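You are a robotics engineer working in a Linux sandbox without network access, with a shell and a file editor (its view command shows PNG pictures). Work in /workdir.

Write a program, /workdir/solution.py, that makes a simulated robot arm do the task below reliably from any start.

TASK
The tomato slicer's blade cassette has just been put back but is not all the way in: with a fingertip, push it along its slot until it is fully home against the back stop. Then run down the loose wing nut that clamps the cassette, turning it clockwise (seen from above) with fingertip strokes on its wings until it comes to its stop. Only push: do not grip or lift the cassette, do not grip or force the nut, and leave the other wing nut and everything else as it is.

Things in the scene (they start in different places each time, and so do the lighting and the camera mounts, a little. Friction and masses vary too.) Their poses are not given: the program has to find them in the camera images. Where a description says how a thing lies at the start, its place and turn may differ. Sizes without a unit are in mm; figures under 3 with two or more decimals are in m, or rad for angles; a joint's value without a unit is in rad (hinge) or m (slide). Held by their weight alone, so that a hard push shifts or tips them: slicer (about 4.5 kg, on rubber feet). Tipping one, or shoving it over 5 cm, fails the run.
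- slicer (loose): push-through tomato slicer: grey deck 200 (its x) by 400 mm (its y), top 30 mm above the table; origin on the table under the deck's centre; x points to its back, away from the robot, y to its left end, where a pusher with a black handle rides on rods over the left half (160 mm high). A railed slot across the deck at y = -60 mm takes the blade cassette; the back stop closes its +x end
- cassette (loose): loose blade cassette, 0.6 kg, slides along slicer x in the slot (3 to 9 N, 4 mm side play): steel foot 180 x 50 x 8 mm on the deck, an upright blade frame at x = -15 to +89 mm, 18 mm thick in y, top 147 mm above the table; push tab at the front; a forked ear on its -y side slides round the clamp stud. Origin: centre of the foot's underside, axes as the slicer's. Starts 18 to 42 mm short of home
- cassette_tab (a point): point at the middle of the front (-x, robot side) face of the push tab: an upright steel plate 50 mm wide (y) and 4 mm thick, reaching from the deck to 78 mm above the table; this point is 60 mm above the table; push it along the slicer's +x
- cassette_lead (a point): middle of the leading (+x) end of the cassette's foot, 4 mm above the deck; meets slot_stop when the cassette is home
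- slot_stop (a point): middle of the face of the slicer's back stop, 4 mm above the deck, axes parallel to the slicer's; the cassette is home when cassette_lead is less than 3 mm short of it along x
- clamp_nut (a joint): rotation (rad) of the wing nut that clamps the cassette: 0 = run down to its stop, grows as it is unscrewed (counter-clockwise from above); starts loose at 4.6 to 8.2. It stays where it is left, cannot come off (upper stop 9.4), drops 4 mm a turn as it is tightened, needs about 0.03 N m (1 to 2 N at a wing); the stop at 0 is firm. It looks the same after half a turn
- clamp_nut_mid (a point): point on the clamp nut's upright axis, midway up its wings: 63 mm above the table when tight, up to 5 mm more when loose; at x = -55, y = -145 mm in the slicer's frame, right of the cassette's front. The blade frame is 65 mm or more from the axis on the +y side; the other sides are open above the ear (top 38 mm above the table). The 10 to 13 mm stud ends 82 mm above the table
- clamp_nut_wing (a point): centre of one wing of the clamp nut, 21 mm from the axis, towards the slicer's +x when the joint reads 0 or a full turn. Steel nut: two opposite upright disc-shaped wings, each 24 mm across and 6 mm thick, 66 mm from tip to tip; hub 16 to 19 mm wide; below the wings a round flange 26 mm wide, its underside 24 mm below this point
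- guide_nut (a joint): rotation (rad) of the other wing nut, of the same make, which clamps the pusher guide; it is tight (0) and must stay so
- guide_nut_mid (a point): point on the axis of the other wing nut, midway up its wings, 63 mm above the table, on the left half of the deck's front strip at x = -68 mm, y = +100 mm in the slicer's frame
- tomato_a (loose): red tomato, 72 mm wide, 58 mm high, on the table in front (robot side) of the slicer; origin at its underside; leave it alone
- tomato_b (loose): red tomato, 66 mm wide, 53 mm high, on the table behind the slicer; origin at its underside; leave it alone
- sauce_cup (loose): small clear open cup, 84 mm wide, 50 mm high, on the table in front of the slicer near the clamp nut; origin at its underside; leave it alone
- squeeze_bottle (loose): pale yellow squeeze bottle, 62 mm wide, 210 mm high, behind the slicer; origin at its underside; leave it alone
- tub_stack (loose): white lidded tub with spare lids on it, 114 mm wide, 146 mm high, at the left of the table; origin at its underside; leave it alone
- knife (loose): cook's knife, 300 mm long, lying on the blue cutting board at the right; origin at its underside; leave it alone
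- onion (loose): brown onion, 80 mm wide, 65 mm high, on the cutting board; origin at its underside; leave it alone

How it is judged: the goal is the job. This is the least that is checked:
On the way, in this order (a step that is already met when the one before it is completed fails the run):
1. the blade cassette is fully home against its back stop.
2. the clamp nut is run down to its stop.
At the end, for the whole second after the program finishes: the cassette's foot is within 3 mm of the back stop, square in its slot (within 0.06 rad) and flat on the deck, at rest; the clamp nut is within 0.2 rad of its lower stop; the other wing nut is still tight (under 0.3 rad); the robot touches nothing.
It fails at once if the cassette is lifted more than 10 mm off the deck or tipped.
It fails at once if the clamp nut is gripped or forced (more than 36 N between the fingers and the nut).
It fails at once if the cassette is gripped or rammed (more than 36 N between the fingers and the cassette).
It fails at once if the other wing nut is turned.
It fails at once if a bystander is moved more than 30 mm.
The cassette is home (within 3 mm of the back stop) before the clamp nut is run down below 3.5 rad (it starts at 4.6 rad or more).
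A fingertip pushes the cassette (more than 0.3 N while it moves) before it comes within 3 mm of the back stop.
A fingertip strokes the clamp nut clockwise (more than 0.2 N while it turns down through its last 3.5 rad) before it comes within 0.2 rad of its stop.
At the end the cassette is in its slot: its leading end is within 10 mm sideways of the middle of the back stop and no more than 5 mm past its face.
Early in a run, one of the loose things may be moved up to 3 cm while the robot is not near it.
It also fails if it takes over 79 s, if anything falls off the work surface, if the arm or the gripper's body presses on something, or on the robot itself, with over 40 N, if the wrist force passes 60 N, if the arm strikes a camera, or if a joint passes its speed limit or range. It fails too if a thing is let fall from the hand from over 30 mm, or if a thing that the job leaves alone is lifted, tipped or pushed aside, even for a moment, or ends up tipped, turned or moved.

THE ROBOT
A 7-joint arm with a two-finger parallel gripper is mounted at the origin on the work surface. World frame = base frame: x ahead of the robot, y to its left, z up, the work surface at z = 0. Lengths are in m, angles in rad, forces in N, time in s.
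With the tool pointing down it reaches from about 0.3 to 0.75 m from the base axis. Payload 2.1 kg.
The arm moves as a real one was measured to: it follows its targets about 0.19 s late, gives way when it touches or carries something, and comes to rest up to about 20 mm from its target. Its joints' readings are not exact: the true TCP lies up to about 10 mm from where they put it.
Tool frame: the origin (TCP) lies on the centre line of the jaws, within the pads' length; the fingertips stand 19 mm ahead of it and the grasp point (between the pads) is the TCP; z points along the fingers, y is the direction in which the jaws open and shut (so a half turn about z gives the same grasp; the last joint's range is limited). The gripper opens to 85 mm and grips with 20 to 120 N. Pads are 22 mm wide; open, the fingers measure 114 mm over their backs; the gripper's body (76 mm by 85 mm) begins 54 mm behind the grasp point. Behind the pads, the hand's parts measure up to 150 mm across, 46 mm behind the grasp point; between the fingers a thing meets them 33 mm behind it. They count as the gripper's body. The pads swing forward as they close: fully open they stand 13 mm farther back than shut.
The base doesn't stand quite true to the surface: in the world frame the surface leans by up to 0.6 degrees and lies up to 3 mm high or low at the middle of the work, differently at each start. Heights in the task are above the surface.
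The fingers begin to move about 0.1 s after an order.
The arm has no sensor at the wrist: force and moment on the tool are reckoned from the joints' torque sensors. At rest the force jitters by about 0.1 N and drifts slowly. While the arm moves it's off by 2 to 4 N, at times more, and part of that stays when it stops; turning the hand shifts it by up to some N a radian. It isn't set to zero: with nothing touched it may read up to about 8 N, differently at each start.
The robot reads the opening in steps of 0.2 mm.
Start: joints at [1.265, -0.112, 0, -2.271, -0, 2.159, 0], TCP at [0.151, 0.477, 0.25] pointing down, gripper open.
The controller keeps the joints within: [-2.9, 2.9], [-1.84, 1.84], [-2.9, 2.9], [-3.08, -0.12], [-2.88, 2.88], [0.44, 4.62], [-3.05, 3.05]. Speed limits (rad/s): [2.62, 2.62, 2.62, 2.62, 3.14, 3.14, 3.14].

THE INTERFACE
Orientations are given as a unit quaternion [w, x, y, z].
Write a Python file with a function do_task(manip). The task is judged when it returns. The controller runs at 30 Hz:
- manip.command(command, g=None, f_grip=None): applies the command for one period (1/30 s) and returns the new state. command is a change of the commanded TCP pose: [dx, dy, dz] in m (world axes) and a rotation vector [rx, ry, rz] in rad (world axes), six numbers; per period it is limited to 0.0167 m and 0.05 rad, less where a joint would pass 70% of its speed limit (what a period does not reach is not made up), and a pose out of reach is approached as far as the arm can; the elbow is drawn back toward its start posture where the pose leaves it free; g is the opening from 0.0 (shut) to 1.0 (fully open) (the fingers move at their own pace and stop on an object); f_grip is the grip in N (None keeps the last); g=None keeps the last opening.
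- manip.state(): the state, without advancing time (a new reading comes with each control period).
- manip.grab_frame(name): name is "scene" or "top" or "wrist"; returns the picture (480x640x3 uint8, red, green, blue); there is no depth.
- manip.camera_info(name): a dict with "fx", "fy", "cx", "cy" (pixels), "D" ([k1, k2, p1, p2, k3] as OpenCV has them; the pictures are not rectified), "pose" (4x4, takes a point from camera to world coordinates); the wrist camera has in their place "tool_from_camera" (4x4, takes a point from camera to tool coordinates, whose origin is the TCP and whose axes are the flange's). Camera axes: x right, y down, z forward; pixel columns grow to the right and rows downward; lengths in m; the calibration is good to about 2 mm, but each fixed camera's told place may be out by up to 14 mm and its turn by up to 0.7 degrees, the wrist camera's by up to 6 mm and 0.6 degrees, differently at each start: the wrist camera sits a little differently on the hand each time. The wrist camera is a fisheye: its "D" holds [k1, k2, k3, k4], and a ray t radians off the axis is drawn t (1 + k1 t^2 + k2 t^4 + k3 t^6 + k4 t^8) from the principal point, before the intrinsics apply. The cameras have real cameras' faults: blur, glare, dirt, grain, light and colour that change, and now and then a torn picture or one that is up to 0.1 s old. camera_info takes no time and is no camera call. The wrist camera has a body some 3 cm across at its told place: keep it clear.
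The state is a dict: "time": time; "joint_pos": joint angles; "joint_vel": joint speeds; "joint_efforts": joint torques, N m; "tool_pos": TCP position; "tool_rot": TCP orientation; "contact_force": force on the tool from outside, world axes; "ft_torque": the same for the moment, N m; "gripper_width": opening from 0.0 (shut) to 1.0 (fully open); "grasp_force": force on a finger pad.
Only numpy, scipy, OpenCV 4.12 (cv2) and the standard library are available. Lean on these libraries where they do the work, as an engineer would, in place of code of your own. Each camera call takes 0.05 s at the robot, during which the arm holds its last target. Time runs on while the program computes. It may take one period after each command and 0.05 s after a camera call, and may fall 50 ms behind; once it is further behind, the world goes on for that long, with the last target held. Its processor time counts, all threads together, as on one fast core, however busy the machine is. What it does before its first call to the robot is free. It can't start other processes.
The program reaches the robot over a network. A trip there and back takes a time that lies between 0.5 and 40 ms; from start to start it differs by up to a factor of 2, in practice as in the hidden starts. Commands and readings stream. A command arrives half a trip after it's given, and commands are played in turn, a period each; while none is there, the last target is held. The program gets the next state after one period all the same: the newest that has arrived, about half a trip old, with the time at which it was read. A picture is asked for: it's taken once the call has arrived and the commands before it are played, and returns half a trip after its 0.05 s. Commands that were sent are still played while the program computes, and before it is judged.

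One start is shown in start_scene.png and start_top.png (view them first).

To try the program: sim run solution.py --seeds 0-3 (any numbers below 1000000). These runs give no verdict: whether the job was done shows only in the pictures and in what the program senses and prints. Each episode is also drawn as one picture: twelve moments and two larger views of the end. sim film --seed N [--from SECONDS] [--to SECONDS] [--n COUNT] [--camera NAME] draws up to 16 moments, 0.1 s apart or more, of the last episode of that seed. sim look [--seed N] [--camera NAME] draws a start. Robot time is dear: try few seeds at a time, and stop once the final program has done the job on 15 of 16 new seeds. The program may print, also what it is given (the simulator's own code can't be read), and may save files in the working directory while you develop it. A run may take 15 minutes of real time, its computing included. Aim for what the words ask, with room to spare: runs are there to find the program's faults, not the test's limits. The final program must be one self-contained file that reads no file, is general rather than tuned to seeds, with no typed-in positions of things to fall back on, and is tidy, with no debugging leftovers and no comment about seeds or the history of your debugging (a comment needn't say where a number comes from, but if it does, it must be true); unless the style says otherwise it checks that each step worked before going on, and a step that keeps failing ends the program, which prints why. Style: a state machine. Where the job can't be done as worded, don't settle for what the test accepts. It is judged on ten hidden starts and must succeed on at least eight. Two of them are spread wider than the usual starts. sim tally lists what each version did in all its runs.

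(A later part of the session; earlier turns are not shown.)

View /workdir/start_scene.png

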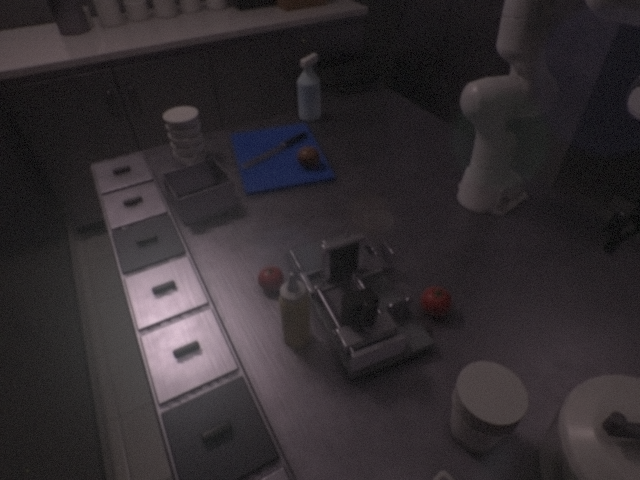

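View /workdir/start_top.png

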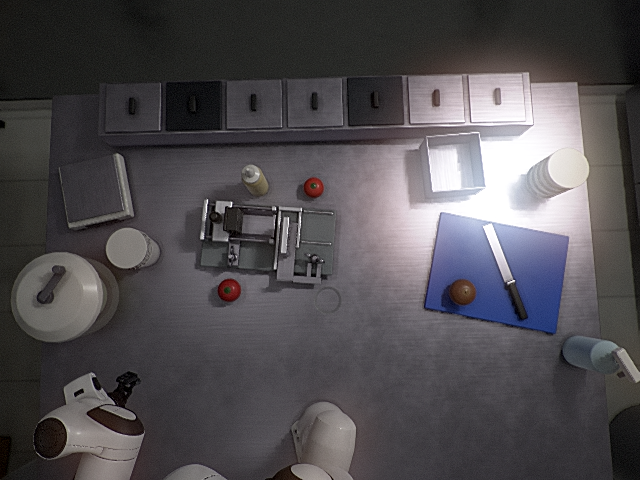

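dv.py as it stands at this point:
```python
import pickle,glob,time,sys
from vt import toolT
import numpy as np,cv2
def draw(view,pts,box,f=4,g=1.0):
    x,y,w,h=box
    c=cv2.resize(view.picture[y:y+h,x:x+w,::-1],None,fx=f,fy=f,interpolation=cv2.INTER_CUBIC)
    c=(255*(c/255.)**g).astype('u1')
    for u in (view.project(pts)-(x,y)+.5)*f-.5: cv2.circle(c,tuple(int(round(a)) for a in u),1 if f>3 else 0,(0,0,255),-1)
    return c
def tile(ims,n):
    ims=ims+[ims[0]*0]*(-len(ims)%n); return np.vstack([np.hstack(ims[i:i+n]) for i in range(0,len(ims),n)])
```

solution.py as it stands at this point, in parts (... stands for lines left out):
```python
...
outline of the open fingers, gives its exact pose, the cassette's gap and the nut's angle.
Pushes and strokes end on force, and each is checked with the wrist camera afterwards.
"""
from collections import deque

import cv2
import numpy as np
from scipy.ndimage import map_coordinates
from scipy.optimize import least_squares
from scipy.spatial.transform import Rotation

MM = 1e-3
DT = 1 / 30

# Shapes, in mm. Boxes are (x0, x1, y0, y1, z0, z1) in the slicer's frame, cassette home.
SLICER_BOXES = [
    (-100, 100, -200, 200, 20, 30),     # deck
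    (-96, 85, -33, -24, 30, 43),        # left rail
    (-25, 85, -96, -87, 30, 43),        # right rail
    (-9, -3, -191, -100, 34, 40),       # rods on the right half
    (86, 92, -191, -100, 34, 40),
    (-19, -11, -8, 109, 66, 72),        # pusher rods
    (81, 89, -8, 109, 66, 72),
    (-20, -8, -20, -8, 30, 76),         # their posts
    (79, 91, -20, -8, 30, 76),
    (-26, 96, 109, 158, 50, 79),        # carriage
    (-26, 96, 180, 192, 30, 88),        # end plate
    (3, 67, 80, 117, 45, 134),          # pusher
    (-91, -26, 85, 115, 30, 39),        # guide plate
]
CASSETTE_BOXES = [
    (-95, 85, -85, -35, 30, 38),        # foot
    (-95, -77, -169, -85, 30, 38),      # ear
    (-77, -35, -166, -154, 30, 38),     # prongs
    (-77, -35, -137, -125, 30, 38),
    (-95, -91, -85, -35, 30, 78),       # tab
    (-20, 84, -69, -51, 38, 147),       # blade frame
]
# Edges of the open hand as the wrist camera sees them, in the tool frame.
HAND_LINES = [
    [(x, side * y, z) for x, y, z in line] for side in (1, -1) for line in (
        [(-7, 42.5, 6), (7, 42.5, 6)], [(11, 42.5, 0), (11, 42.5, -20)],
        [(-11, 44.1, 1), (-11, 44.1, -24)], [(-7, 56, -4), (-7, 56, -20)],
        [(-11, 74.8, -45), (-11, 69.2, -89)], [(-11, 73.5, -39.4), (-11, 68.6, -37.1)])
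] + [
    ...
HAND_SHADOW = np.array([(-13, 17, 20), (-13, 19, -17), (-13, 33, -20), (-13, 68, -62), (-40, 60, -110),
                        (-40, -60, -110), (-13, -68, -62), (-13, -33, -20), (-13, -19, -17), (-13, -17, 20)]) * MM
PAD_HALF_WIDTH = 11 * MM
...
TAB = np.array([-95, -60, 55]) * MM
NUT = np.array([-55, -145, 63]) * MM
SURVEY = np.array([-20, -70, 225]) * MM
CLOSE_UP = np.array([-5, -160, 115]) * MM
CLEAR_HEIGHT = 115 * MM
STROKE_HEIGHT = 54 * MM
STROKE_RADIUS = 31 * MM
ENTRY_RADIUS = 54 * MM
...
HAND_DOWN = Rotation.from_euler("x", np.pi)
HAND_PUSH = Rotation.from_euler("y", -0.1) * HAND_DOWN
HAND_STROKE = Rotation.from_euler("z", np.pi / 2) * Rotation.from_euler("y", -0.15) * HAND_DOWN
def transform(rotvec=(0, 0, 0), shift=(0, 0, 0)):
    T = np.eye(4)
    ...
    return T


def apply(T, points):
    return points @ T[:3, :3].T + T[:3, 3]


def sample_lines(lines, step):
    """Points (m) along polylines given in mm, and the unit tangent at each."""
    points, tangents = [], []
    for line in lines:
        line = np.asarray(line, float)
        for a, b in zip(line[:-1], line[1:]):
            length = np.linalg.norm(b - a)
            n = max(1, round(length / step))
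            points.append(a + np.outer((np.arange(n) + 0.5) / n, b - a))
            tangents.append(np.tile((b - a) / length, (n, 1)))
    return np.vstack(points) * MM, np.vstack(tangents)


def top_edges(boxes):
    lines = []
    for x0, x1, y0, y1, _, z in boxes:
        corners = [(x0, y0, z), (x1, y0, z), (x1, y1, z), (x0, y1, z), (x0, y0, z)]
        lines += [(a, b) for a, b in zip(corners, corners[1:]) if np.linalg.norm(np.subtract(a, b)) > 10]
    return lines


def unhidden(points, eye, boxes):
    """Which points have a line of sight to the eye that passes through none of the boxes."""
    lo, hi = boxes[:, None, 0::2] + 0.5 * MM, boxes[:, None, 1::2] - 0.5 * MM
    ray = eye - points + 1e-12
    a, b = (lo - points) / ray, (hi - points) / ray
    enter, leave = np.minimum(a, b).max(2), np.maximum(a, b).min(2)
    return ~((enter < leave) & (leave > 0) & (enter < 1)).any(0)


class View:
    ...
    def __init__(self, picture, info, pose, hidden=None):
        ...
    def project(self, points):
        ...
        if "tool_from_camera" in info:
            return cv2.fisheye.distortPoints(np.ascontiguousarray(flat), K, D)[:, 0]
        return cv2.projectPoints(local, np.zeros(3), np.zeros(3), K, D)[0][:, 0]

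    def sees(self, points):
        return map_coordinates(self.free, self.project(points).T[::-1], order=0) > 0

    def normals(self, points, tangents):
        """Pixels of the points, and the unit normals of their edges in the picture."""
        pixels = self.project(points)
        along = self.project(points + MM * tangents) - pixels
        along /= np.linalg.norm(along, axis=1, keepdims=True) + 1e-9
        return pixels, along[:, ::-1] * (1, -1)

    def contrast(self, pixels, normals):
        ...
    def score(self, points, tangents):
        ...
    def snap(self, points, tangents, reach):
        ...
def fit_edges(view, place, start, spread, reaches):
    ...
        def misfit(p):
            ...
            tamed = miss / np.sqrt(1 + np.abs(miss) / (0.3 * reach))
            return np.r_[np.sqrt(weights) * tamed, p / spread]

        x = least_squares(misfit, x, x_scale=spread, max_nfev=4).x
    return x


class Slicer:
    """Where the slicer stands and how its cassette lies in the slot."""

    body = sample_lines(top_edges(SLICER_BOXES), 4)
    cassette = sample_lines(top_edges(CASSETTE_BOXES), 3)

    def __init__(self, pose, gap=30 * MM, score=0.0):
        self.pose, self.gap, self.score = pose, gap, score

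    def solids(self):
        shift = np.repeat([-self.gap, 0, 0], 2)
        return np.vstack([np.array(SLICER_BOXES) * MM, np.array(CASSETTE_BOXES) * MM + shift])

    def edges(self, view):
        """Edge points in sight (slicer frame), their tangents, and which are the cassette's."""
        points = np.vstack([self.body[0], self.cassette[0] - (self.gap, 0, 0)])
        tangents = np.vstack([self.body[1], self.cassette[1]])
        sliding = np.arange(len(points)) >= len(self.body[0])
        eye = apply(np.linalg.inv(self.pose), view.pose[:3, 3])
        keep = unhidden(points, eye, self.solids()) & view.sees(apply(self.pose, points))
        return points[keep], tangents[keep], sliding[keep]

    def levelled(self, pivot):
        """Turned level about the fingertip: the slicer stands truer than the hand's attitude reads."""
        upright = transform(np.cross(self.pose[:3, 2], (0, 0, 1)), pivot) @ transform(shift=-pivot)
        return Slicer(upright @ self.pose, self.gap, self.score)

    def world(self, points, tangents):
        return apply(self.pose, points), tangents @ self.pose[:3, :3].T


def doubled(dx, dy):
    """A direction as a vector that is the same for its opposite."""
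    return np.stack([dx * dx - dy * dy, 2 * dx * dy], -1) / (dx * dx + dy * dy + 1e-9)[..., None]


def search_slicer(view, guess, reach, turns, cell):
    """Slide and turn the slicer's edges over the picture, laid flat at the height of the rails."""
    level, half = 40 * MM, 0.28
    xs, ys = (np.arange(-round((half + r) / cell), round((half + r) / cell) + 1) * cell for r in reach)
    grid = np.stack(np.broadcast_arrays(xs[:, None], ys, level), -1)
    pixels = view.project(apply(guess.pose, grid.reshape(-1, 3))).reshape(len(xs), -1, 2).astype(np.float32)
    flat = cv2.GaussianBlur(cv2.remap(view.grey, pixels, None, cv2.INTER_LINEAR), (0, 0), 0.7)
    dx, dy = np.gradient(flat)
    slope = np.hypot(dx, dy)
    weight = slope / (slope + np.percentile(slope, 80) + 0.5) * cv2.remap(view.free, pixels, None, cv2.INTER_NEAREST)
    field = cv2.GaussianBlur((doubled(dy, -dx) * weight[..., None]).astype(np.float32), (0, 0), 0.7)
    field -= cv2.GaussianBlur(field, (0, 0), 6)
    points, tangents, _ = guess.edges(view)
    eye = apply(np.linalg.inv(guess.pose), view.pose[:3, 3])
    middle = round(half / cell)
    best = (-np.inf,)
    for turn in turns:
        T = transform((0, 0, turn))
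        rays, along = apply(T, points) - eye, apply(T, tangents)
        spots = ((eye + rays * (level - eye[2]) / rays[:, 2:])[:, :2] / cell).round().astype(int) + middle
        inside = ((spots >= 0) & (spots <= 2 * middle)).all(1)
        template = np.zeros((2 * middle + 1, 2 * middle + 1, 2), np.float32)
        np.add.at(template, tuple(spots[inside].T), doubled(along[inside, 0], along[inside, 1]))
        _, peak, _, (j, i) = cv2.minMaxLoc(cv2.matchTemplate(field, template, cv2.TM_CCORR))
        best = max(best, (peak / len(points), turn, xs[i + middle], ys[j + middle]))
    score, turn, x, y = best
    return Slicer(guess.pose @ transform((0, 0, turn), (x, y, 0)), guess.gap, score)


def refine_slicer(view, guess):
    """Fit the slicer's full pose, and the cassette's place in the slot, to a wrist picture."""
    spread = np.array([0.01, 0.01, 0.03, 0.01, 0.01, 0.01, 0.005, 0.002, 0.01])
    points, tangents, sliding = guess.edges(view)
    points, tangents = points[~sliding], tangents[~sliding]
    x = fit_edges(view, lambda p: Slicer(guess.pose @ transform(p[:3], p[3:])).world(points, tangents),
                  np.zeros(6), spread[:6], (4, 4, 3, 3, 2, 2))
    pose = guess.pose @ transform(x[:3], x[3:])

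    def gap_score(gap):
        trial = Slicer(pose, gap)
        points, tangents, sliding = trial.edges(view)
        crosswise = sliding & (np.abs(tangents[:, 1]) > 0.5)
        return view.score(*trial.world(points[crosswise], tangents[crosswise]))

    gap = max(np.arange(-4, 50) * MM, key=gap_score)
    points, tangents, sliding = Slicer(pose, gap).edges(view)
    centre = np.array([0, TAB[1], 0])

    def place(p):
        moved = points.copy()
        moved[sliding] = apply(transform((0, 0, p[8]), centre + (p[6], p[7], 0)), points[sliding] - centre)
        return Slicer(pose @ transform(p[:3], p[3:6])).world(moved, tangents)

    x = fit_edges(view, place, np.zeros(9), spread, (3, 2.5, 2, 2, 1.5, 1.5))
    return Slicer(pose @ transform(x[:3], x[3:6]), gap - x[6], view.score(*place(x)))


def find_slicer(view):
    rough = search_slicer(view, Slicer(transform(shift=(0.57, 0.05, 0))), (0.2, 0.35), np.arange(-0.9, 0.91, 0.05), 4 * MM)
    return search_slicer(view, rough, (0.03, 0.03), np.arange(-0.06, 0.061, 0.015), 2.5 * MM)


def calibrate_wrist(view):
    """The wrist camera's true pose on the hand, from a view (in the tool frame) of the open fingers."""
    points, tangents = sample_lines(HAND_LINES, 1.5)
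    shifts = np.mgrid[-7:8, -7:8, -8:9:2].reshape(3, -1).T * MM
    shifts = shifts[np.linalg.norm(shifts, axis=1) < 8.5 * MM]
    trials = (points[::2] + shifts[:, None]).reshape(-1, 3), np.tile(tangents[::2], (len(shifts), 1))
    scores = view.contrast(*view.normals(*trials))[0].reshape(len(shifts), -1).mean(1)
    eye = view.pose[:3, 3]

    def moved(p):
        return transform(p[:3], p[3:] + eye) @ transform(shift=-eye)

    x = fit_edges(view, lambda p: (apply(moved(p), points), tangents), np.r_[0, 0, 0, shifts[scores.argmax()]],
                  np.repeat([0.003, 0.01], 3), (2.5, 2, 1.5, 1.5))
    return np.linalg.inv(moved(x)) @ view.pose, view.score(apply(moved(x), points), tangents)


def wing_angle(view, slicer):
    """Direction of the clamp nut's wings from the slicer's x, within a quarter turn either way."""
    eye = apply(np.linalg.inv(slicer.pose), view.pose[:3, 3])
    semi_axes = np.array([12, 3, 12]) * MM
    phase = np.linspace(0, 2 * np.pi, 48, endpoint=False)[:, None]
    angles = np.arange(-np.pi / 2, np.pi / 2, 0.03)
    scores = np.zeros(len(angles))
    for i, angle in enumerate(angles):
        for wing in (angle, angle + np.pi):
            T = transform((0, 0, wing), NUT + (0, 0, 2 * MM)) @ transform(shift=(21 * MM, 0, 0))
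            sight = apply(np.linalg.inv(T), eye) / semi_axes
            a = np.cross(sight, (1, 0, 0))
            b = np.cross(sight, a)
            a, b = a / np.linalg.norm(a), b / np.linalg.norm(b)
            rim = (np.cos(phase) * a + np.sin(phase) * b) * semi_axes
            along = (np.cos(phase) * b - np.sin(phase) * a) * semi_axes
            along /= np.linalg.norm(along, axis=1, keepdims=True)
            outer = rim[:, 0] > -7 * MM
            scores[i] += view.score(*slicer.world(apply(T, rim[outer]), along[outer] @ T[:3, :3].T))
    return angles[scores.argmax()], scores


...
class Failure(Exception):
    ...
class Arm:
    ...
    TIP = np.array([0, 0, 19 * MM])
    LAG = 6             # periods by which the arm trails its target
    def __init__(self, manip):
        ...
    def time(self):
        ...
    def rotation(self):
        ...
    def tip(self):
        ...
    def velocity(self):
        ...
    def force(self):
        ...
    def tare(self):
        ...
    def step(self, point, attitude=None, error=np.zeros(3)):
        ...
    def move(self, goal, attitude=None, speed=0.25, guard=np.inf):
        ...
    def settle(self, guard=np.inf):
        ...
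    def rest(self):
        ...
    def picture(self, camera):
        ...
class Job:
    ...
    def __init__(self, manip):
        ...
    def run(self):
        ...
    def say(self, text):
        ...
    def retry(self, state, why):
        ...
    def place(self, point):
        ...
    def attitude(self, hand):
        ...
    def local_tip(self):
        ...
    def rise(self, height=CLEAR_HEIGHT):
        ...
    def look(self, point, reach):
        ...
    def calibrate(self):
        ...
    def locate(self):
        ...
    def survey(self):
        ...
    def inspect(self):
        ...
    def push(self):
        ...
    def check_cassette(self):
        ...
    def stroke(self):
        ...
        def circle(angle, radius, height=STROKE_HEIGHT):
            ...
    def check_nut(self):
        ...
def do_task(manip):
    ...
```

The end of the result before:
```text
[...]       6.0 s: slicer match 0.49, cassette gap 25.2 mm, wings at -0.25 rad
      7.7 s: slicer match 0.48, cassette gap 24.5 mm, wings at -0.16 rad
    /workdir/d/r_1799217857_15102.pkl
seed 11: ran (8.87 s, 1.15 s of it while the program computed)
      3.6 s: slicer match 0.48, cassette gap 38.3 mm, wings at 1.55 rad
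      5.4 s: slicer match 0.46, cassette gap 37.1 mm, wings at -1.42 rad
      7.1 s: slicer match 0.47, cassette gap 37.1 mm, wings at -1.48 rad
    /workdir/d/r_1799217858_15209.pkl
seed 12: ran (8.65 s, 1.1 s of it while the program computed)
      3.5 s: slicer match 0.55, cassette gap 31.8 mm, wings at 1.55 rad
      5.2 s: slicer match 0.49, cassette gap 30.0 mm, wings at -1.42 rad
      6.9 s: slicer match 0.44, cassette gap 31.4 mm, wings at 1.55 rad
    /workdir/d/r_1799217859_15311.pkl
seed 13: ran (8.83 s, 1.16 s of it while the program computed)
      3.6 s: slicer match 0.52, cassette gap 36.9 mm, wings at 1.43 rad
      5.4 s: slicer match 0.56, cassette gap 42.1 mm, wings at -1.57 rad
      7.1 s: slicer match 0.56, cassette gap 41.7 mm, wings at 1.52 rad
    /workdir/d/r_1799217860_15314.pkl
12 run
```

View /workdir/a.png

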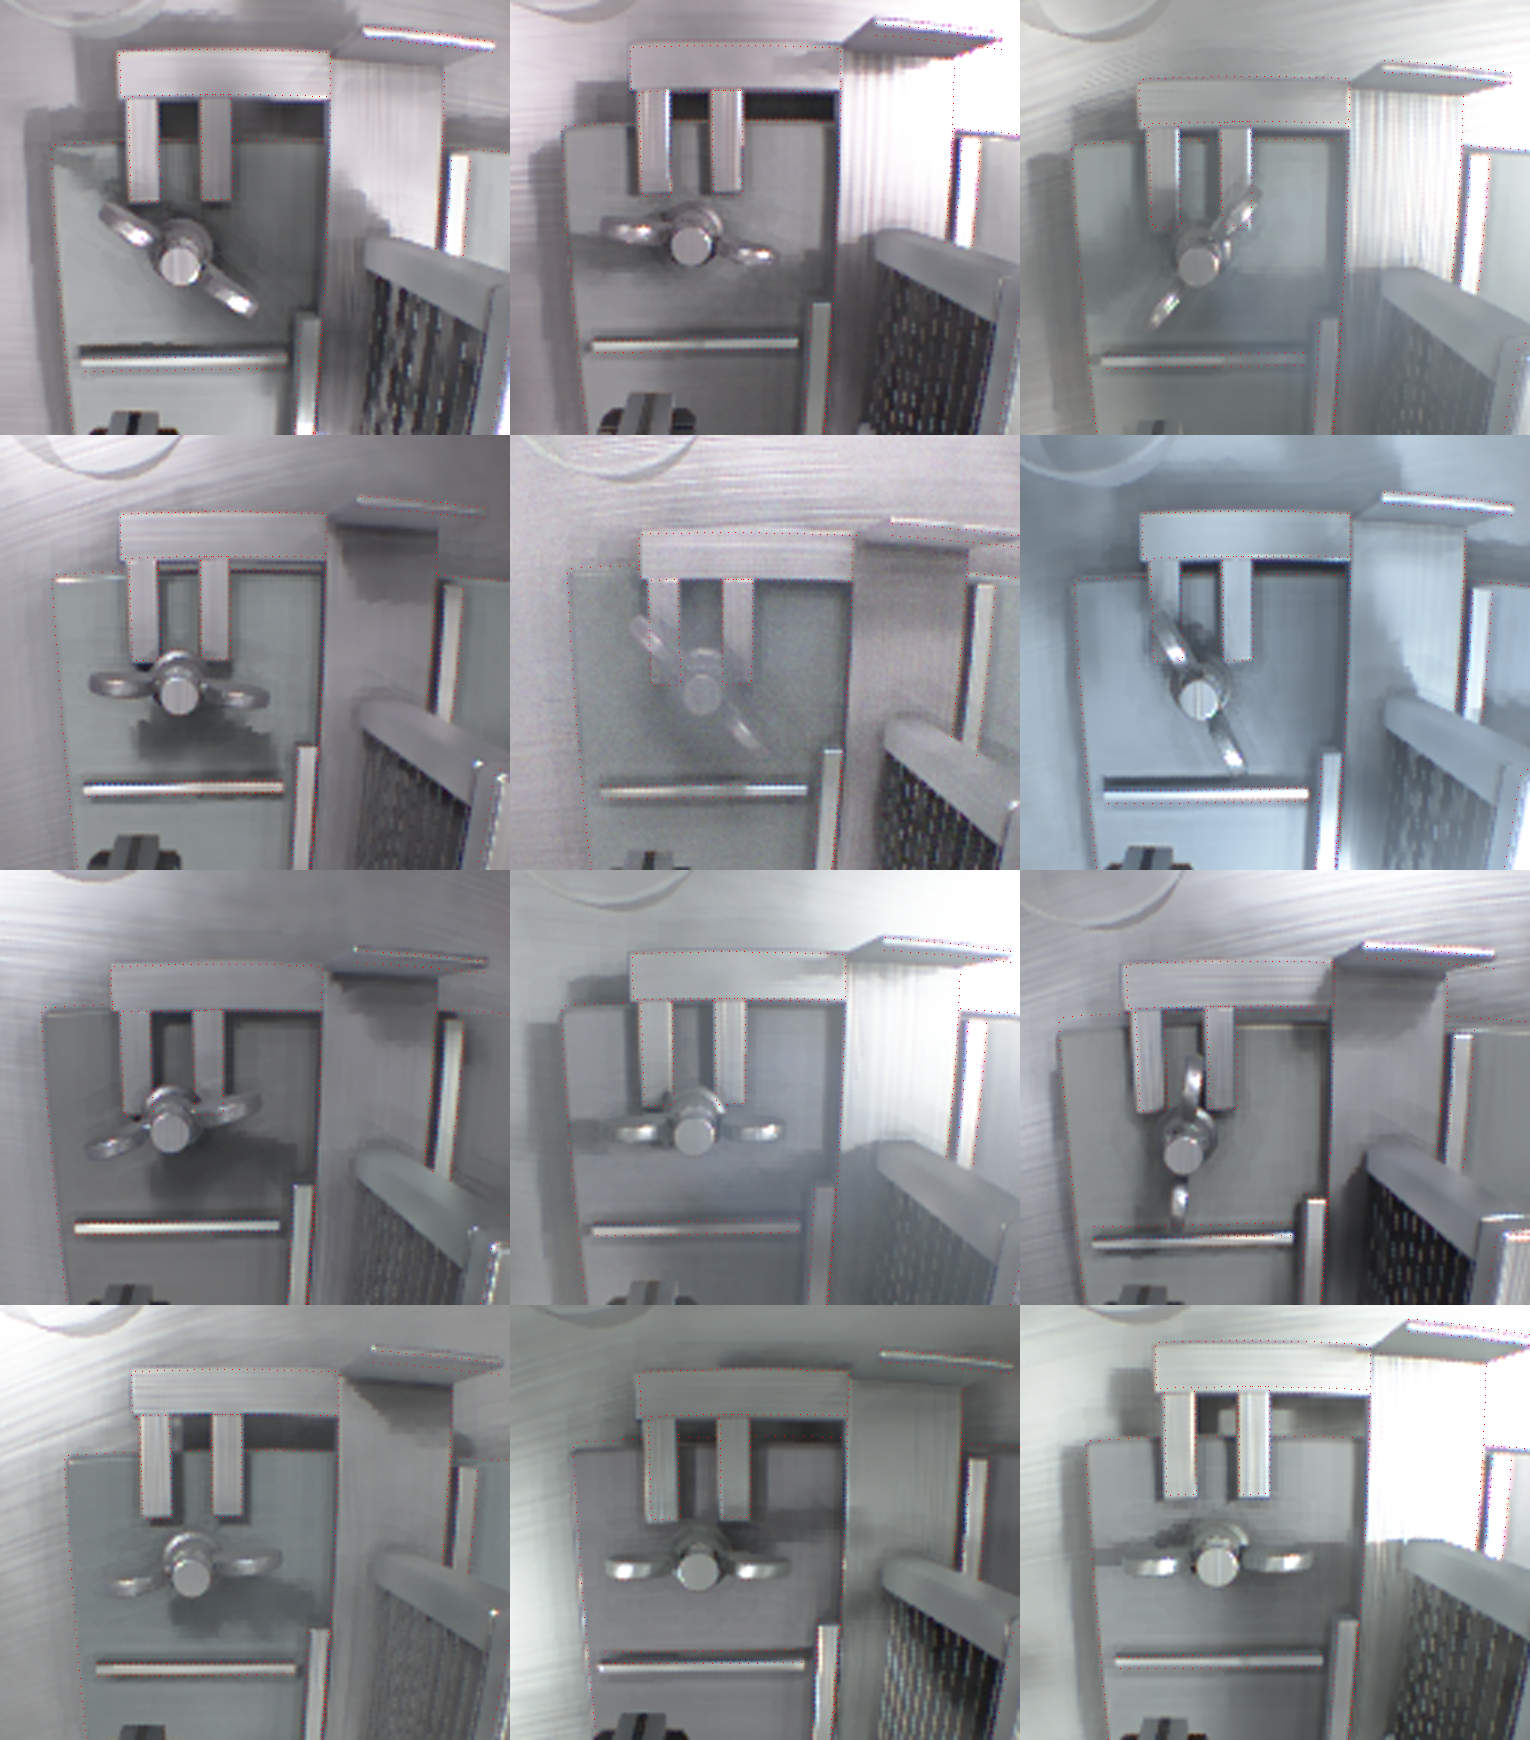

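```bash
cd /workdir; python3 - <<'E'
s=open('solution.py').read()
def rep(a,b,new):
    global s
    i=s.index(a);j=s.index(b,i);s=s[:i]+new+s[j:]
rep('# Shapes, in mm.','# Edges of the open','''# Shapes, in mm. A box is (x0, x1, y0, y1, z0, z1) in the slicer's frame with the cassette home,
# followed by how its top compares with what lies beyond its front, right, back and left edges:
# "+" brighter, "-" darker, "?" either, "." edge not used.
SLICER_BOXES = [
    (-100, 100, -200, 200, 20, 30, "????"),     # deck
    (-96, 85, -33, -24, 30, 43, "++.+"),        # left rail
    (-25, 85, -96, -87, 30, 43, "++.+"),        # right rail
    (-8.5, -3.5, -191, -100, 34, 40, "++++"),   # rods on the right half
    (86.5, 91.5, -191, -100, 34, 40, "++++"),
    (-19, -11, -8, 109, 66, 72, "+.+."),        # pusher rods
    (81, 89, -8, 109, 66, 72, "+.+."),
    (-20, -8, -20, -8, 30, 76, ".++."),         # their posts
    (79, 91, -20, -8, 30, 76, ".++."),
    (-26, 96, 109, 158, 50, 79, "++++"),        # carriage
    (-26, 96, 180, 192, 30, 88, "++++"),        # end plate
    (3, 67, 80, 117, 45, 134, "????"),          # pusher
    (-91, -26, 85, 115, 30, 39, "??.?"),        # guide plate
]
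CASSETTE_BOXES = [
    (-95, 85, -85, -35, 30, 38, ".+++"),        # foot
    (-95, -77, -169, -85, 30, 38, "+++."),      # ear
    (-77, -35, -166, -154, 30, 38, ".+++"),     # prongs
    (-77, -35, -137, -125, 30, 38, ".+++"),
    (-95, -91, -85, -35, 30, 78, "+.+."),       # tab
    (-20, 84, -69, -51, 38, 147, "????"),       # blade frame
]
STUD_TOPS = [(-55, -145, 82), (-68, 100, 82)]
STUD_RADIUS = 6.5
''')
rep('def sample_lines','def unhidden','''class Edges:
    """Points (m) on edges, the edges' directions there, and which side is brighter.

    Shade is +1 if the side left of the direction, seen from above, is brighter, -1 if it is
    darker, and 0 if it may be either.
    """

    def __init__(self, points, tangents, shade):
        self.points, self.tangents, self.shade = points, tangents, shade

    @classmethod
    def sample(cls, lines, step):
        """From (start, end, shade) lines in mm, a point every step mm."""
        parts = []
        for a, b, shade in lines:
            span = np.subtract(b, a)
            length = np.linalg.norm(span)
            n = max(1, round(length / step))
            points = (a + np.outer((np.arange(n) + 0.5) / n, span)) * MM
            parts.append(cls(points, np.tile(span / length, (n, 1)), np.full(n, shade)))
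        return cls.join(parts)

    @classmethod
    def join(cls, parts):
        return cls(*(np.concatenate(field) for field in zip(*((e.points, e.tangents, e.shade) for e in parts))))

    def __getitem__(self, keep):
        return Edges(self.points[keep], self.tangents[keep], self.shade[keep])

    def moved(self, T):
        return Edges(apply(T, self.points), self.tangents @ T[:3, :3].T, self.shade)


def box_tops(boxes):
    for x0, x1, y0, y1, _, z, marks in boxes:
        corners = [(x0, y1, z), (x0, y0, z), (x1, y0, z), (x1, y1, z), (x0, y1, z)]
        for a, b, mark in zip(corners, corners[1:], marks):
            if mark != ".":
                yield a, b, "-?+".index(mark) - 1


def stud_tops(centres):
    turn = np.linspace(0, 2 * np.pi, 33)
    for centre in centres:
        rim = centre + STUD_RADIUS * np.c_[np.cos(turn), np.sin(turn), 0 * turn]
        yield from ((a, b, 1) for a, b in zip(rim, rim[1:]))


''')
rep('    def normals(self','class Slicer','''    def normals(self, edges):
        """Pixels of the edges' points, and the unit normals there, pointing to the edges' left."""
        pixels = self.project(edges.points)
        along = self.project(edges.points + MM * edges.tangents) - pixels
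        along /= np.linalg.norm(along, axis=1, keepdims=True) + 1e-9
        return pixels, along[:, ::-1] * (1, -1)

    def contrast(self, pixels, normals, shade):
        """How much the picture looks like such an edge at each pixel (-1 to 1), and the slope across it."""
        where = np.moveaxis(pixels, -1, 0)[::-1]
        gx, gy = (map_coordinates(g, where, order=1) for g in (self.gx, self.gy))
        across = gx * normals[..., 0] + gy * normals[..., 1]
        across = np.where(shade == 0, np.abs(across), np.maximum(across * shade, 0))
        along = np.abs(gy * normals[..., 0] - gx * normals[..., 1])
        return (across - along) / (np.hypot(gx, gy) + self.knee), across

    def match(self, edges):
        return self.contrast(*self.normals(edges), edges.shade)[0]

    def snap(self, edges, reach):
        """The picture's edge nearest to each point, within reach pixels: its pixel, its normal and a weight."""
        pixels, normals = self.normals(edges)
        offsets = np.arange(-reach - 0.25, reach + 0.3, 0.25)
        profiles = pixels[:, None] + offsets[:, None] * normals[:, None]
        strength, slope = self.contrast(profiles, normals[:, None], edges.shade[:, None])
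        peak = (slope[:, 1:-1] >= slope[:, :-2]) & (slope[:, 1:-1] > slope[:, 2:])
        merit = peak * np.maximum(strength[:, 1:-1], 0) * np.exp(-(offsets[1:-1] / reach) ** 2)
        return pixels + offsets[1:-1][merit.argmax(1), None] * normals, normals, merit.max(1)


def fit_edges(view, place, start, spread, reaches):
    """Adjust parameters until the edges place(parameters) lie on the picture's edges.

    spread says how far each parameter may plausibly lie from zero.
    """
    x = np.array(start, float)
    for reach in reaches:
        targets, normals, weights = view.snap(place(x), reach)

        def misfit(p):
            miss = ((view.project(place(p).points) - targets) * normals).sum(1)
            tamed = miss / np.sqrt(1 + np.abs(miss) / (0.3 * reach))
            return np.r_[np.sqrt(weights) * tamed, p / spread]

        x = least_squares(misfit, x, x_scale=spread, max_nfev=3).x
    return x


''')
rep('class Slicer','def wing_angle','''class Slicer:
    """Where the slicer stands, how far its cassette is from home, and how well that matched a picture."""

    BODY = Edges.sample([*box_tops(SLICER_BOXES), *stud_tops(STUD_TOPS)], 4)
    CASSETTE = Edges.sample(box_tops(CASSETTE_BOXES), 3)
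    SOLIDS = np.array([box[:6] for box in SLICER_BOXES + CASSETTE_BOXES]) * MM

    def __init__(self, pose, gap=30 * MM, score=0.0):
        self.pose, self.gap, self.score = pose, gap, score

    def in_sight(self, view, edges):
        solids = self.SOLIDS.copy()
        solids[len(SLICER_BOXES):, :2] -= self.gap
        eye = apply(np.linalg.inv(self.pose), view.pose[:3, 3])
        return edges[unhidden(edges.points, eye, solids) & view.sees(apply(self.pose, edges.points))]

    def body(self, view):
        return self.in_sight(view, self.BODY)

    def cassette(self, view):
        return self.in_sight(view, self.CASSETTE.moved(transform(shift=(-self.gap, 0, 0))))

    def levelled(self, pivot):
        """Turned level about the fingertip: the slicer stands truer than the hand's attitude reads."""
        upright = transform(np.cross(self.pose[:3, 2], (0, 0, 1)), pivot) @ transform(shift=-pivot)
        return Slicer(upright @ self.pose, self.gap, self.score)


def direction_channels(dx, dy, either, signed):
    """A unit direction in four channels: two that are the same for its opposite and two that are not."""
    return np.stack([(dx * dx - dy * dy) * either, 2 * dx * dy * either, dx * signed, dy * signed], -1)


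def search_slicer(view, guess, reach, turns, cell, count=1):
    """Slide and turn the slicer's edges over the picture, laid flat at the height of the rails.

    Returns the count best places that differ from one another.
    """
    level, middle = 40 * MM, round(0.26 / cell)
    xs, ys = (np.arange(-middle - round(r / cell), middle + round(r / cell) + 1) * cell for r in reach)
    grid = np.stack(np.broadcast_arrays(xs[:, None], ys, level), -1)
    pixels = view.project(apply(guess.pose, grid.reshape(-1, 3))).reshape(len(xs), -1, 2).astype(np.float32)
    dx, dy = np.gradient(cv2.GaussianBlur(cv2.remap(view.grey, pixels, None, cv2.INTER_LINEAR), (0, 0), 0.7))
    slope = np.hypot(dx, dy) + 1e-6
    weight = slope / (slope + np.percentile(slope, 80) + 0.5) * cv2.remap(view.free, pixels, None, cv2.INTER_NEAREST)
    field = direction_channels(dy / slope, -dx / slope, weight, weight).astype(np.float32)
    field = cv2.GaussianBlur(field, (0, 0), 0.7) - cv2.GaussianBlur(field, (0, 0), 6)

    edges = Edges.join([guess.body(view), guess.cassette(view)])
    eye = apply(np.linalg.inv(guess.pose), view.pose[:3, 3])
    scores = []
    for turn in turns:
        turned = edges.moved(transform((0, 0, turn)))
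        rays = turned.points - eye
        spots = ((eye + rays * (level - eye[2]) / rays[:, 2:])[:, :2] / cell).round().astype(int) + middle
        inside = ((spots >= 0) & (spots <= 2 * middle)).all(1)
        channels = direction_channels(*turned.tangents.T[:2], turned.shade == 0, turned.shade)
        template = np.zeros((2 * middle + 1, 2 * middle + 1, 4), np.float32)
        np.add.at(template, tuple(spots[inside].T), channels[inside])
        scores.append(cv2.matchTemplate(field, template, cv2.TM_CCORR) / len(spots))
    scores = np.array(scores)
    peaks = np.argwhere(scores == maximum_filter(scores, 3))
    peaks = peaks[np.argsort(-scores[tuple(peaks.T)])[:count]]
    return [Slicer(guess.pose @ transform((0, 0, turns[k]), (xs[i + middle], ys[j + middle], 0)), guess.gap, scores[k, i, j])
            for k, i, j in peaks]


def find_slicer(view):
    """The slicer's rough place, searched for over the whole of the arm's reach."""
    middle = Slicer(transform(shift=(0.55, 0, 0)))
    rough, = search_slicer(view, middle, (0.22, 0.42), np.arange(-0.9, 0.91, 0.05), 4 * MM)
    return search_slicer(view, rough, (0.03, 0.03), np.arange(-0.06, 0.061, 0.015), 2.5 * MM)[0]


def refine_slicer(view, guess):
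    """Fit the slicer's full pose, and the cassette's place in the slot, to a wrist picture."""
    spread = np.array([0.01, 0.01, 0.03, 0.01, 0.01, 0.01, 0.005, 0.002, 0.01])
    body = guess.body(view)
    x = fit_edges(view, lambda p: body.moved(guess.pose @ transform(p[:3], p[3:])),
                  np.zeros(6), spread[:6], (5, 4, 3, 3, 2))
    pose = guess.pose @ transform(x[:3], x[3:])

    def gap_score(gap):
        edges = Slicer(pose, gap).cassette(view)
        return view.match(edges[np.abs(edges.tangents[:, 1]) > 0.5].moved(pose)).mean()

    rough = Slicer(pose, max(np.arange(-3, 49, 1.5) * MM, key=gap_score))
    centre = np.array([0, TAB[1], 0])
    body, cassette = rough.body(view), rough.cassette(view).moved(transform(shift=-centre))

    def place(p):
        in_slot = cassette.moved(transform((0, 0, p[8]), centre + (p[6], p[7], 0)))
        return Edges.join([body, in_slot]).moved(pose @ transform(p[:3], p[3:6]))

    x = fit_edges(view, place, np.zeros(9), spread, (3, 2.5, 2, 1.5, 1.5))
    return Slicer(pose @ transform(x[:3], x[3:6]), rough.gap - x[6], view.match(place(x)).mean())


def measure_slicer(view, guess, reach):
    """The best of several fits started from likely places within reach of the guess."""
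    guess, = search_slicer(view, guess, (reach, reach), np.arange(-0.15, 0.151, 0.025), 3 * MM)
    starts = search_slicer(view, guess, (15 * MM, 15 * MM), np.arange(-0.03, 0.031, 0.015), 2 * MM, count=3)
    best = max((refine_slicer(view, start) for start in starts), key=lambda s: s.score)
    return refine_slicer(view, best)


def calibrate_wrist(view):
    """The wrist camera's true pose on the hand, from a view (in the tool frame) of the open fingers."""
    hand = Edges.sample([(a, b, 0) for a, b in HAND_LINES], 1.5)
    eye = view.pose[:3, 3]

    def moved(p):
        return transform(p[:3], p[3:] + eye) @ transform(shift=-eye)

    shifts = np.mgrid[-7:8, -7:8, -8:9:2].reshape(3, -1).T * MM
    shifts = shifts[np.linalg.norm(shifts, axis=1) < 8.5 * MM]
    sparse = hand[::2]
    trials = Edges.join([Edges(sparse.points + shift, sparse.tangents, sparse.shade) for shift in shifts])
    shift = shifts[view.match(trials).reshape(len(shifts), -1).mean(1).argmax()]
    x = fit_edges(view, lambda p: hand.moved(moved(p)), np.r_[0, 0, 0, shift],
                  np.repeat([0.003, 0.01], 3), (2.5, 2, 1.5, 1.5))
    return np.linalg.inv(moved(x)) @ view.pose, view.match(hand.moved(moved(x))).mean()


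''')
s=s.replace('import map_coordinates','import map_coordinates, maximum_filter')
open('solution.py','w').write(s)
E
cat > t5.py <<'E'
from dv import *; import solution as S; from solution import *
from multiprocessing import Pool
cv2.setNumThreads(1)
np.set_printoptions(suppress=True,precision=1,linewidth=200)
def mkview(l): return View(l['im'],l['info'],l['pose'],apply(l['pose']@np.linalg.inv(l['mount']),HAND_SHADOW))
def job(a):
    f,k,l=a;v=mkview(l);rng=np.random.default_rng(k);out=[]
    for i in range(2):
        g=Slicer(l['found']).levelled(v.pose[:3,3]-(0,0,.13)); g.pose=g.pose@transform((0,0,rng.normal()*.02),rng.normal(size=3)*(.012,.012,.004))
        t=time.process_time();s=measure_slicer(v,g,.05);out.append(s)
    s=max(out,key=lambda s:s.score)
    txt=f"{f[-9:-4]} {k} {apply(s.pose,NUT)*1e3} {Rotation.from_matrix(s.pose[:3,:3]).as_rotvec()*1e3} gap {s.gap*1e3:.1f} sc {s.score:.3f} | rep {(apply(out[0].pose,NUT)-apply(out[1].pose,NUT))*1e3} {(out[0].gap-out[1].gap)*1e3:.1f} t {time.process_time()-t:.2f}"
    return txt,dict(l,found=s.pose,gap=s.gap,f=f,k=k)
if __name__=='__main__':
    A=[]
    for f in sorted(glob.glob('d/r_*')):
        seen=set()
        for l in pickle.load(open(f,'rb'))['looks'][::-1][::-1]:
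            A.append((f,len([a for a in A if a[0]==f]),l))
    R=Pool(4).map(job,A)
    for t,_ in R: print(t)
    pickle.dump([r[1] for r in R],open('d/fits.pkl','wb'))
E
export OMP_NUM_THREADS=1 OPENBLAS_NUM_THREADS=1; python3 t5.py
```

```text
_5970 0 [498.6  -7.4  63.2] [  -6.   -25.6 -264.7] gap 22.4 sc 0.461 | rep [ 0. -0. -0.] 0.0 t 0.44
_5970 1 [493.3  -3.2  63.4] [ -17.   -16.3 -261.6] gap 22.4 sc 0.407 | rep [ 0. -0.  0.] -0.0 t 0.42
_5970 2 [493.4  -2.6  64.2] [ -16.8  -12.9 -262.9] gap -0.5 sc 0.408 | rep [0. 0. 0.] -0.0 t 0.41
_5970 3 [493.8  -2.3  64.2] [ -17.5   -8.8 -261.3] gap -0.2 sc 0.419 | rep [-0.  0.  0.] -0.0 t 0.40
_5970 4 [493.8  -2.3  64.2] [ -16.7   -9.6 -261.1] gap -0.1 sc 0.420 | rep [-0.  0.  0.] -0.0 t 0.39
_7560 0 [526.6  81.9  62.4] [ -8.9  -9.9 297.5] gap 33.7 sc 0.487 | rep [-0.  0.  0.] -0.0 t 0.41
_7560 1 [520.   82.7  61.5] [-19.2  -9.4 300.3] gap 34.2 sc 0.452 | rep [ 0.  -0.  -0.1] 0.1 t 0.39
_7560 2 [520.5  83.2  61.2] [-18.2  -1.8 299.5] gap 1.0 sc 0.468 | rep [ 0.  0. -0.] 0.0 t 0.39
_7560 3 [520.1  82.9  61.7] [-20.1  -2.7 298.7] gap 0.8 sc 0.456 | rep [ 0.  0. -0.] 0.0 t 0.39
_7560 4 [522.5  76.9  58.6] [-21.6 -19.  284.3] gap 2.0 sc 0.419 | rep [-0. -0. -0.] -0.0 t 0.44
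_7560 5 [524.6  76.3  59. ] [-19.9 -18.9 281.5] gap 2.4 sc 0.454 | rep [-0.  0.  0.] -0.0 t 0.43
_9351 0 [520.1 -67.3  60. ] [-21.3 -30.7  63.7] gap 40.5 sc 0.513 | rep [ 0. -0.  0.] -0.0 t 0.42
_9351 1 [516.9 -66.6  58.9] [-22.  -31.7  67.6] gap 40.3 sc 0.504 | rep [-0.  0. -0.] 0.0 t 0.40
_9351 2 [515.3 -65.1  58.9] [-20.8 -31.1  67.2] gap 40.2 sc 0.493 | rep [0. 0. 0.] 0.0 t 0.40
_9357 0 [550.4 -74.1  61.2] [ -6.6 -13.6  22.6] gap 35.2 sc 0.509 | rep [ 0. -0.  0.] 0.0 t 0.44
_9357 1 [547.7 -72.7  59.5] [-11.3  -2.6  22.2] gap 35.4 sc 0.484 | rep [-0.  0.  0.] -0.0 t 0.41
_9357 2 [546.3 -70.8  60.3] [-14.7  -5.6  24.3] gap 35.5 sc 0.461 | rep [-0.  0. -0.] 0.0 t 0.40
_9350 0 [ 551.6 -137.5   61.7] [ -12.3  -13.1 -228.9] gap 26.9 sc 0.463 | rep [-0.  0.  0.] 0.0 t 0.44
_9350 1 [ 549.5 -135.9   60.1] [  -9.    -2.9 -226.8] gap 27.4 sc 0.493 | rep [ 0. -0. -0.] 0.1 t 0.43
_9350 2 [ 548.4 -133.8   59.7] [ -10.5  -11.3 -224.7] gap 28.5 sc 0.496 | rep [-0.  0.  0.] -0.0 t 0.42
_9352 0 [ 512.8 -135.    65.1] [ -17.6  -13.6 -227.1] gap 28.2 sc 0.508 | rep [-0.  0.  0.] -0.0 t 0.44
_9352 1 [ 509.6 -133.7   61.9] [ -17.6  -17.6 -223.9] gap 28.7 sc 0.434 | rep [ 0. -0. -0.] -0.0 t 0.42
_9352 2 [ 508.7 -131.3   62.8] [ -23.    -7.7 -221.1] gap 28.5 sc 0.431 | rep [-0.  0.  0.] 0.0 t 0.41
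12278 0 [484.8 -35.5  64.5] [-14.6 -13.6 -50.9] gap 18.8 sc 0.527 | rep [-0.   0.   0.1] -0.0 t 0.45
12278 1 [482.2 -34.5  62.2] [-10.5   2.6 -48.8] gap 20.4 sc 0.440 | rep [ 0. -0. -0.] 0.0 t 0.43
12278 2 [479.8 -32.7  64.7] [-25.1   2.2 -49.7] gap 19.0 sc 0.446 | rep [0. 0. 0.] -0.0 t 0.41
12281 0 [514.2 -51.2  62.7] [  -7.2  -26.1 -225.2] gap 30.0 sc 0.532 | rep [-0.  0.  0.] -0.0 t 0.43
12281 1 [509.7 -50.1  61. ] [  -7.6  -35.4 -221.1] gap 30.1 sc 0.499 | rep [0. 0. 0.] 0.0 t 0.44
12281 2 [508.1 -48.3  61.4] [  -7.6  -34.7 -220. ] gap 30.0 sc 0.498 | rep [ 0. -0.  0.] 0.0 t 0.43
12284 0 [541.6  17.7  62. ] [-11.4  -1.3 190. ] gap 21.4 sc 0.523 | rep [0. 0. 0.] -0.0 t 0.46
12284 1 [539.2  18.4  61.8] [-21.2   2.7 191.7] gap 20.5 sc 0.469 | rep [ 0. -0.  0.] 0.0 t 0.44
12284 2 [537.1  19.6  61.5] [-23.3 -13.6 197.1] gap 20.4 sc 0.450 | rep [ 0. -0. -0.] -0.0 t 0.43
12288 0 [ 526.5 -100.9   63.7] [-24.    2.  186.6] gap 23.9 sc 0.493 | rep [-0. -0. -0.] -0.0 t 0.46
12288 1 [ 524.1 -100.    61.5] [-23.3  14.  187.3] gap 24.6 sc 0.494 | rep [0. 0. 0.] -0.0 t 0.45
12288 2 [522.3 -98.4  61.7] [-25.9   1.7 190.3] gap 24.8 sc 0.507 | rep [ 0.  0. -0.] 0.0 t 0.43
15102 0 [ 541.7 -135.7   64.8] [ -23.    -3.1 -187.3] gap 29.6 sc 0.551 | rep [-0.   0.   0.1] 0.1 t 0.45
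15102 1 [ 539.  -134.9   60.6] [ -13.1    0.6 -186.1] gap 31.1 sc 0.484 | rep [ 0. -0. -0.] 0.0 t 0.44
15102 2 [ 538.1 -131.8   61.1] [ -16.3   -1.8 -183.4] gap 31.0 sc 0.445 | rep [-0. -0.  0.] -0.0 t 0.42
15209 0 [484.9  -5.8  58.7] [  -2.6  -21.6 -260.6] gap 37.8 sc 0.477 | rep [ 0. -0. -0.] 0.0 t 0.44
15209 1 [481.8  -5.3  57.2] [  -7.   -11.1 -260.3] gap 38.0 sc 0.427 | rep [ 0.  0. -0.] 0.0 t 0.45
15209 2 [480.3  -3.6  57.6] [ -15.4  -20.7 -256.6] gap 38.9 sc 0.447 | rep [-0. -0.  0.] -0.0 t 0.43
15311 0 [502.3  73.5  62. ] [ -19.6  -33.1 -178.6] gap 34.1 sc 0.541 | rep [ 0. -0. -0.] 0.0 t 0.45
15311 1 [498.9  74.8  60.3] [ -22.7  -27.7 -169.8] gap 34.2 sc 0.494 | rep [-0.   0.1  0.1] 0.1 t 0.44
15311 2 [498.7  76.8  56.4] [  -0.6  -30.5 -161.4] gap 35.4 sc 0.419 | rep [0.  0.  0.2] -0.2 t 0.44
15314 0 [502.2  14.8  63. ] [  -8.7    3.1 -124.1] gap 39.3 sc 0.493 | rep [-0. -0.  0.] -0.0 t 0.46
15314 1 [498.6  15.6  60.9] [  -7.1    0.7 -122.3] gap 39.8 sc 0.521 | rep [ 0. -0. -0.] 0.0 t 0.44
15314 2 [497.3  17.2  61.7] [ -10.2   -3.3 -118.8] gap 40.7 sc 0.518 | rep [ 0.  0. -0.] 0.0 t 0.45
```

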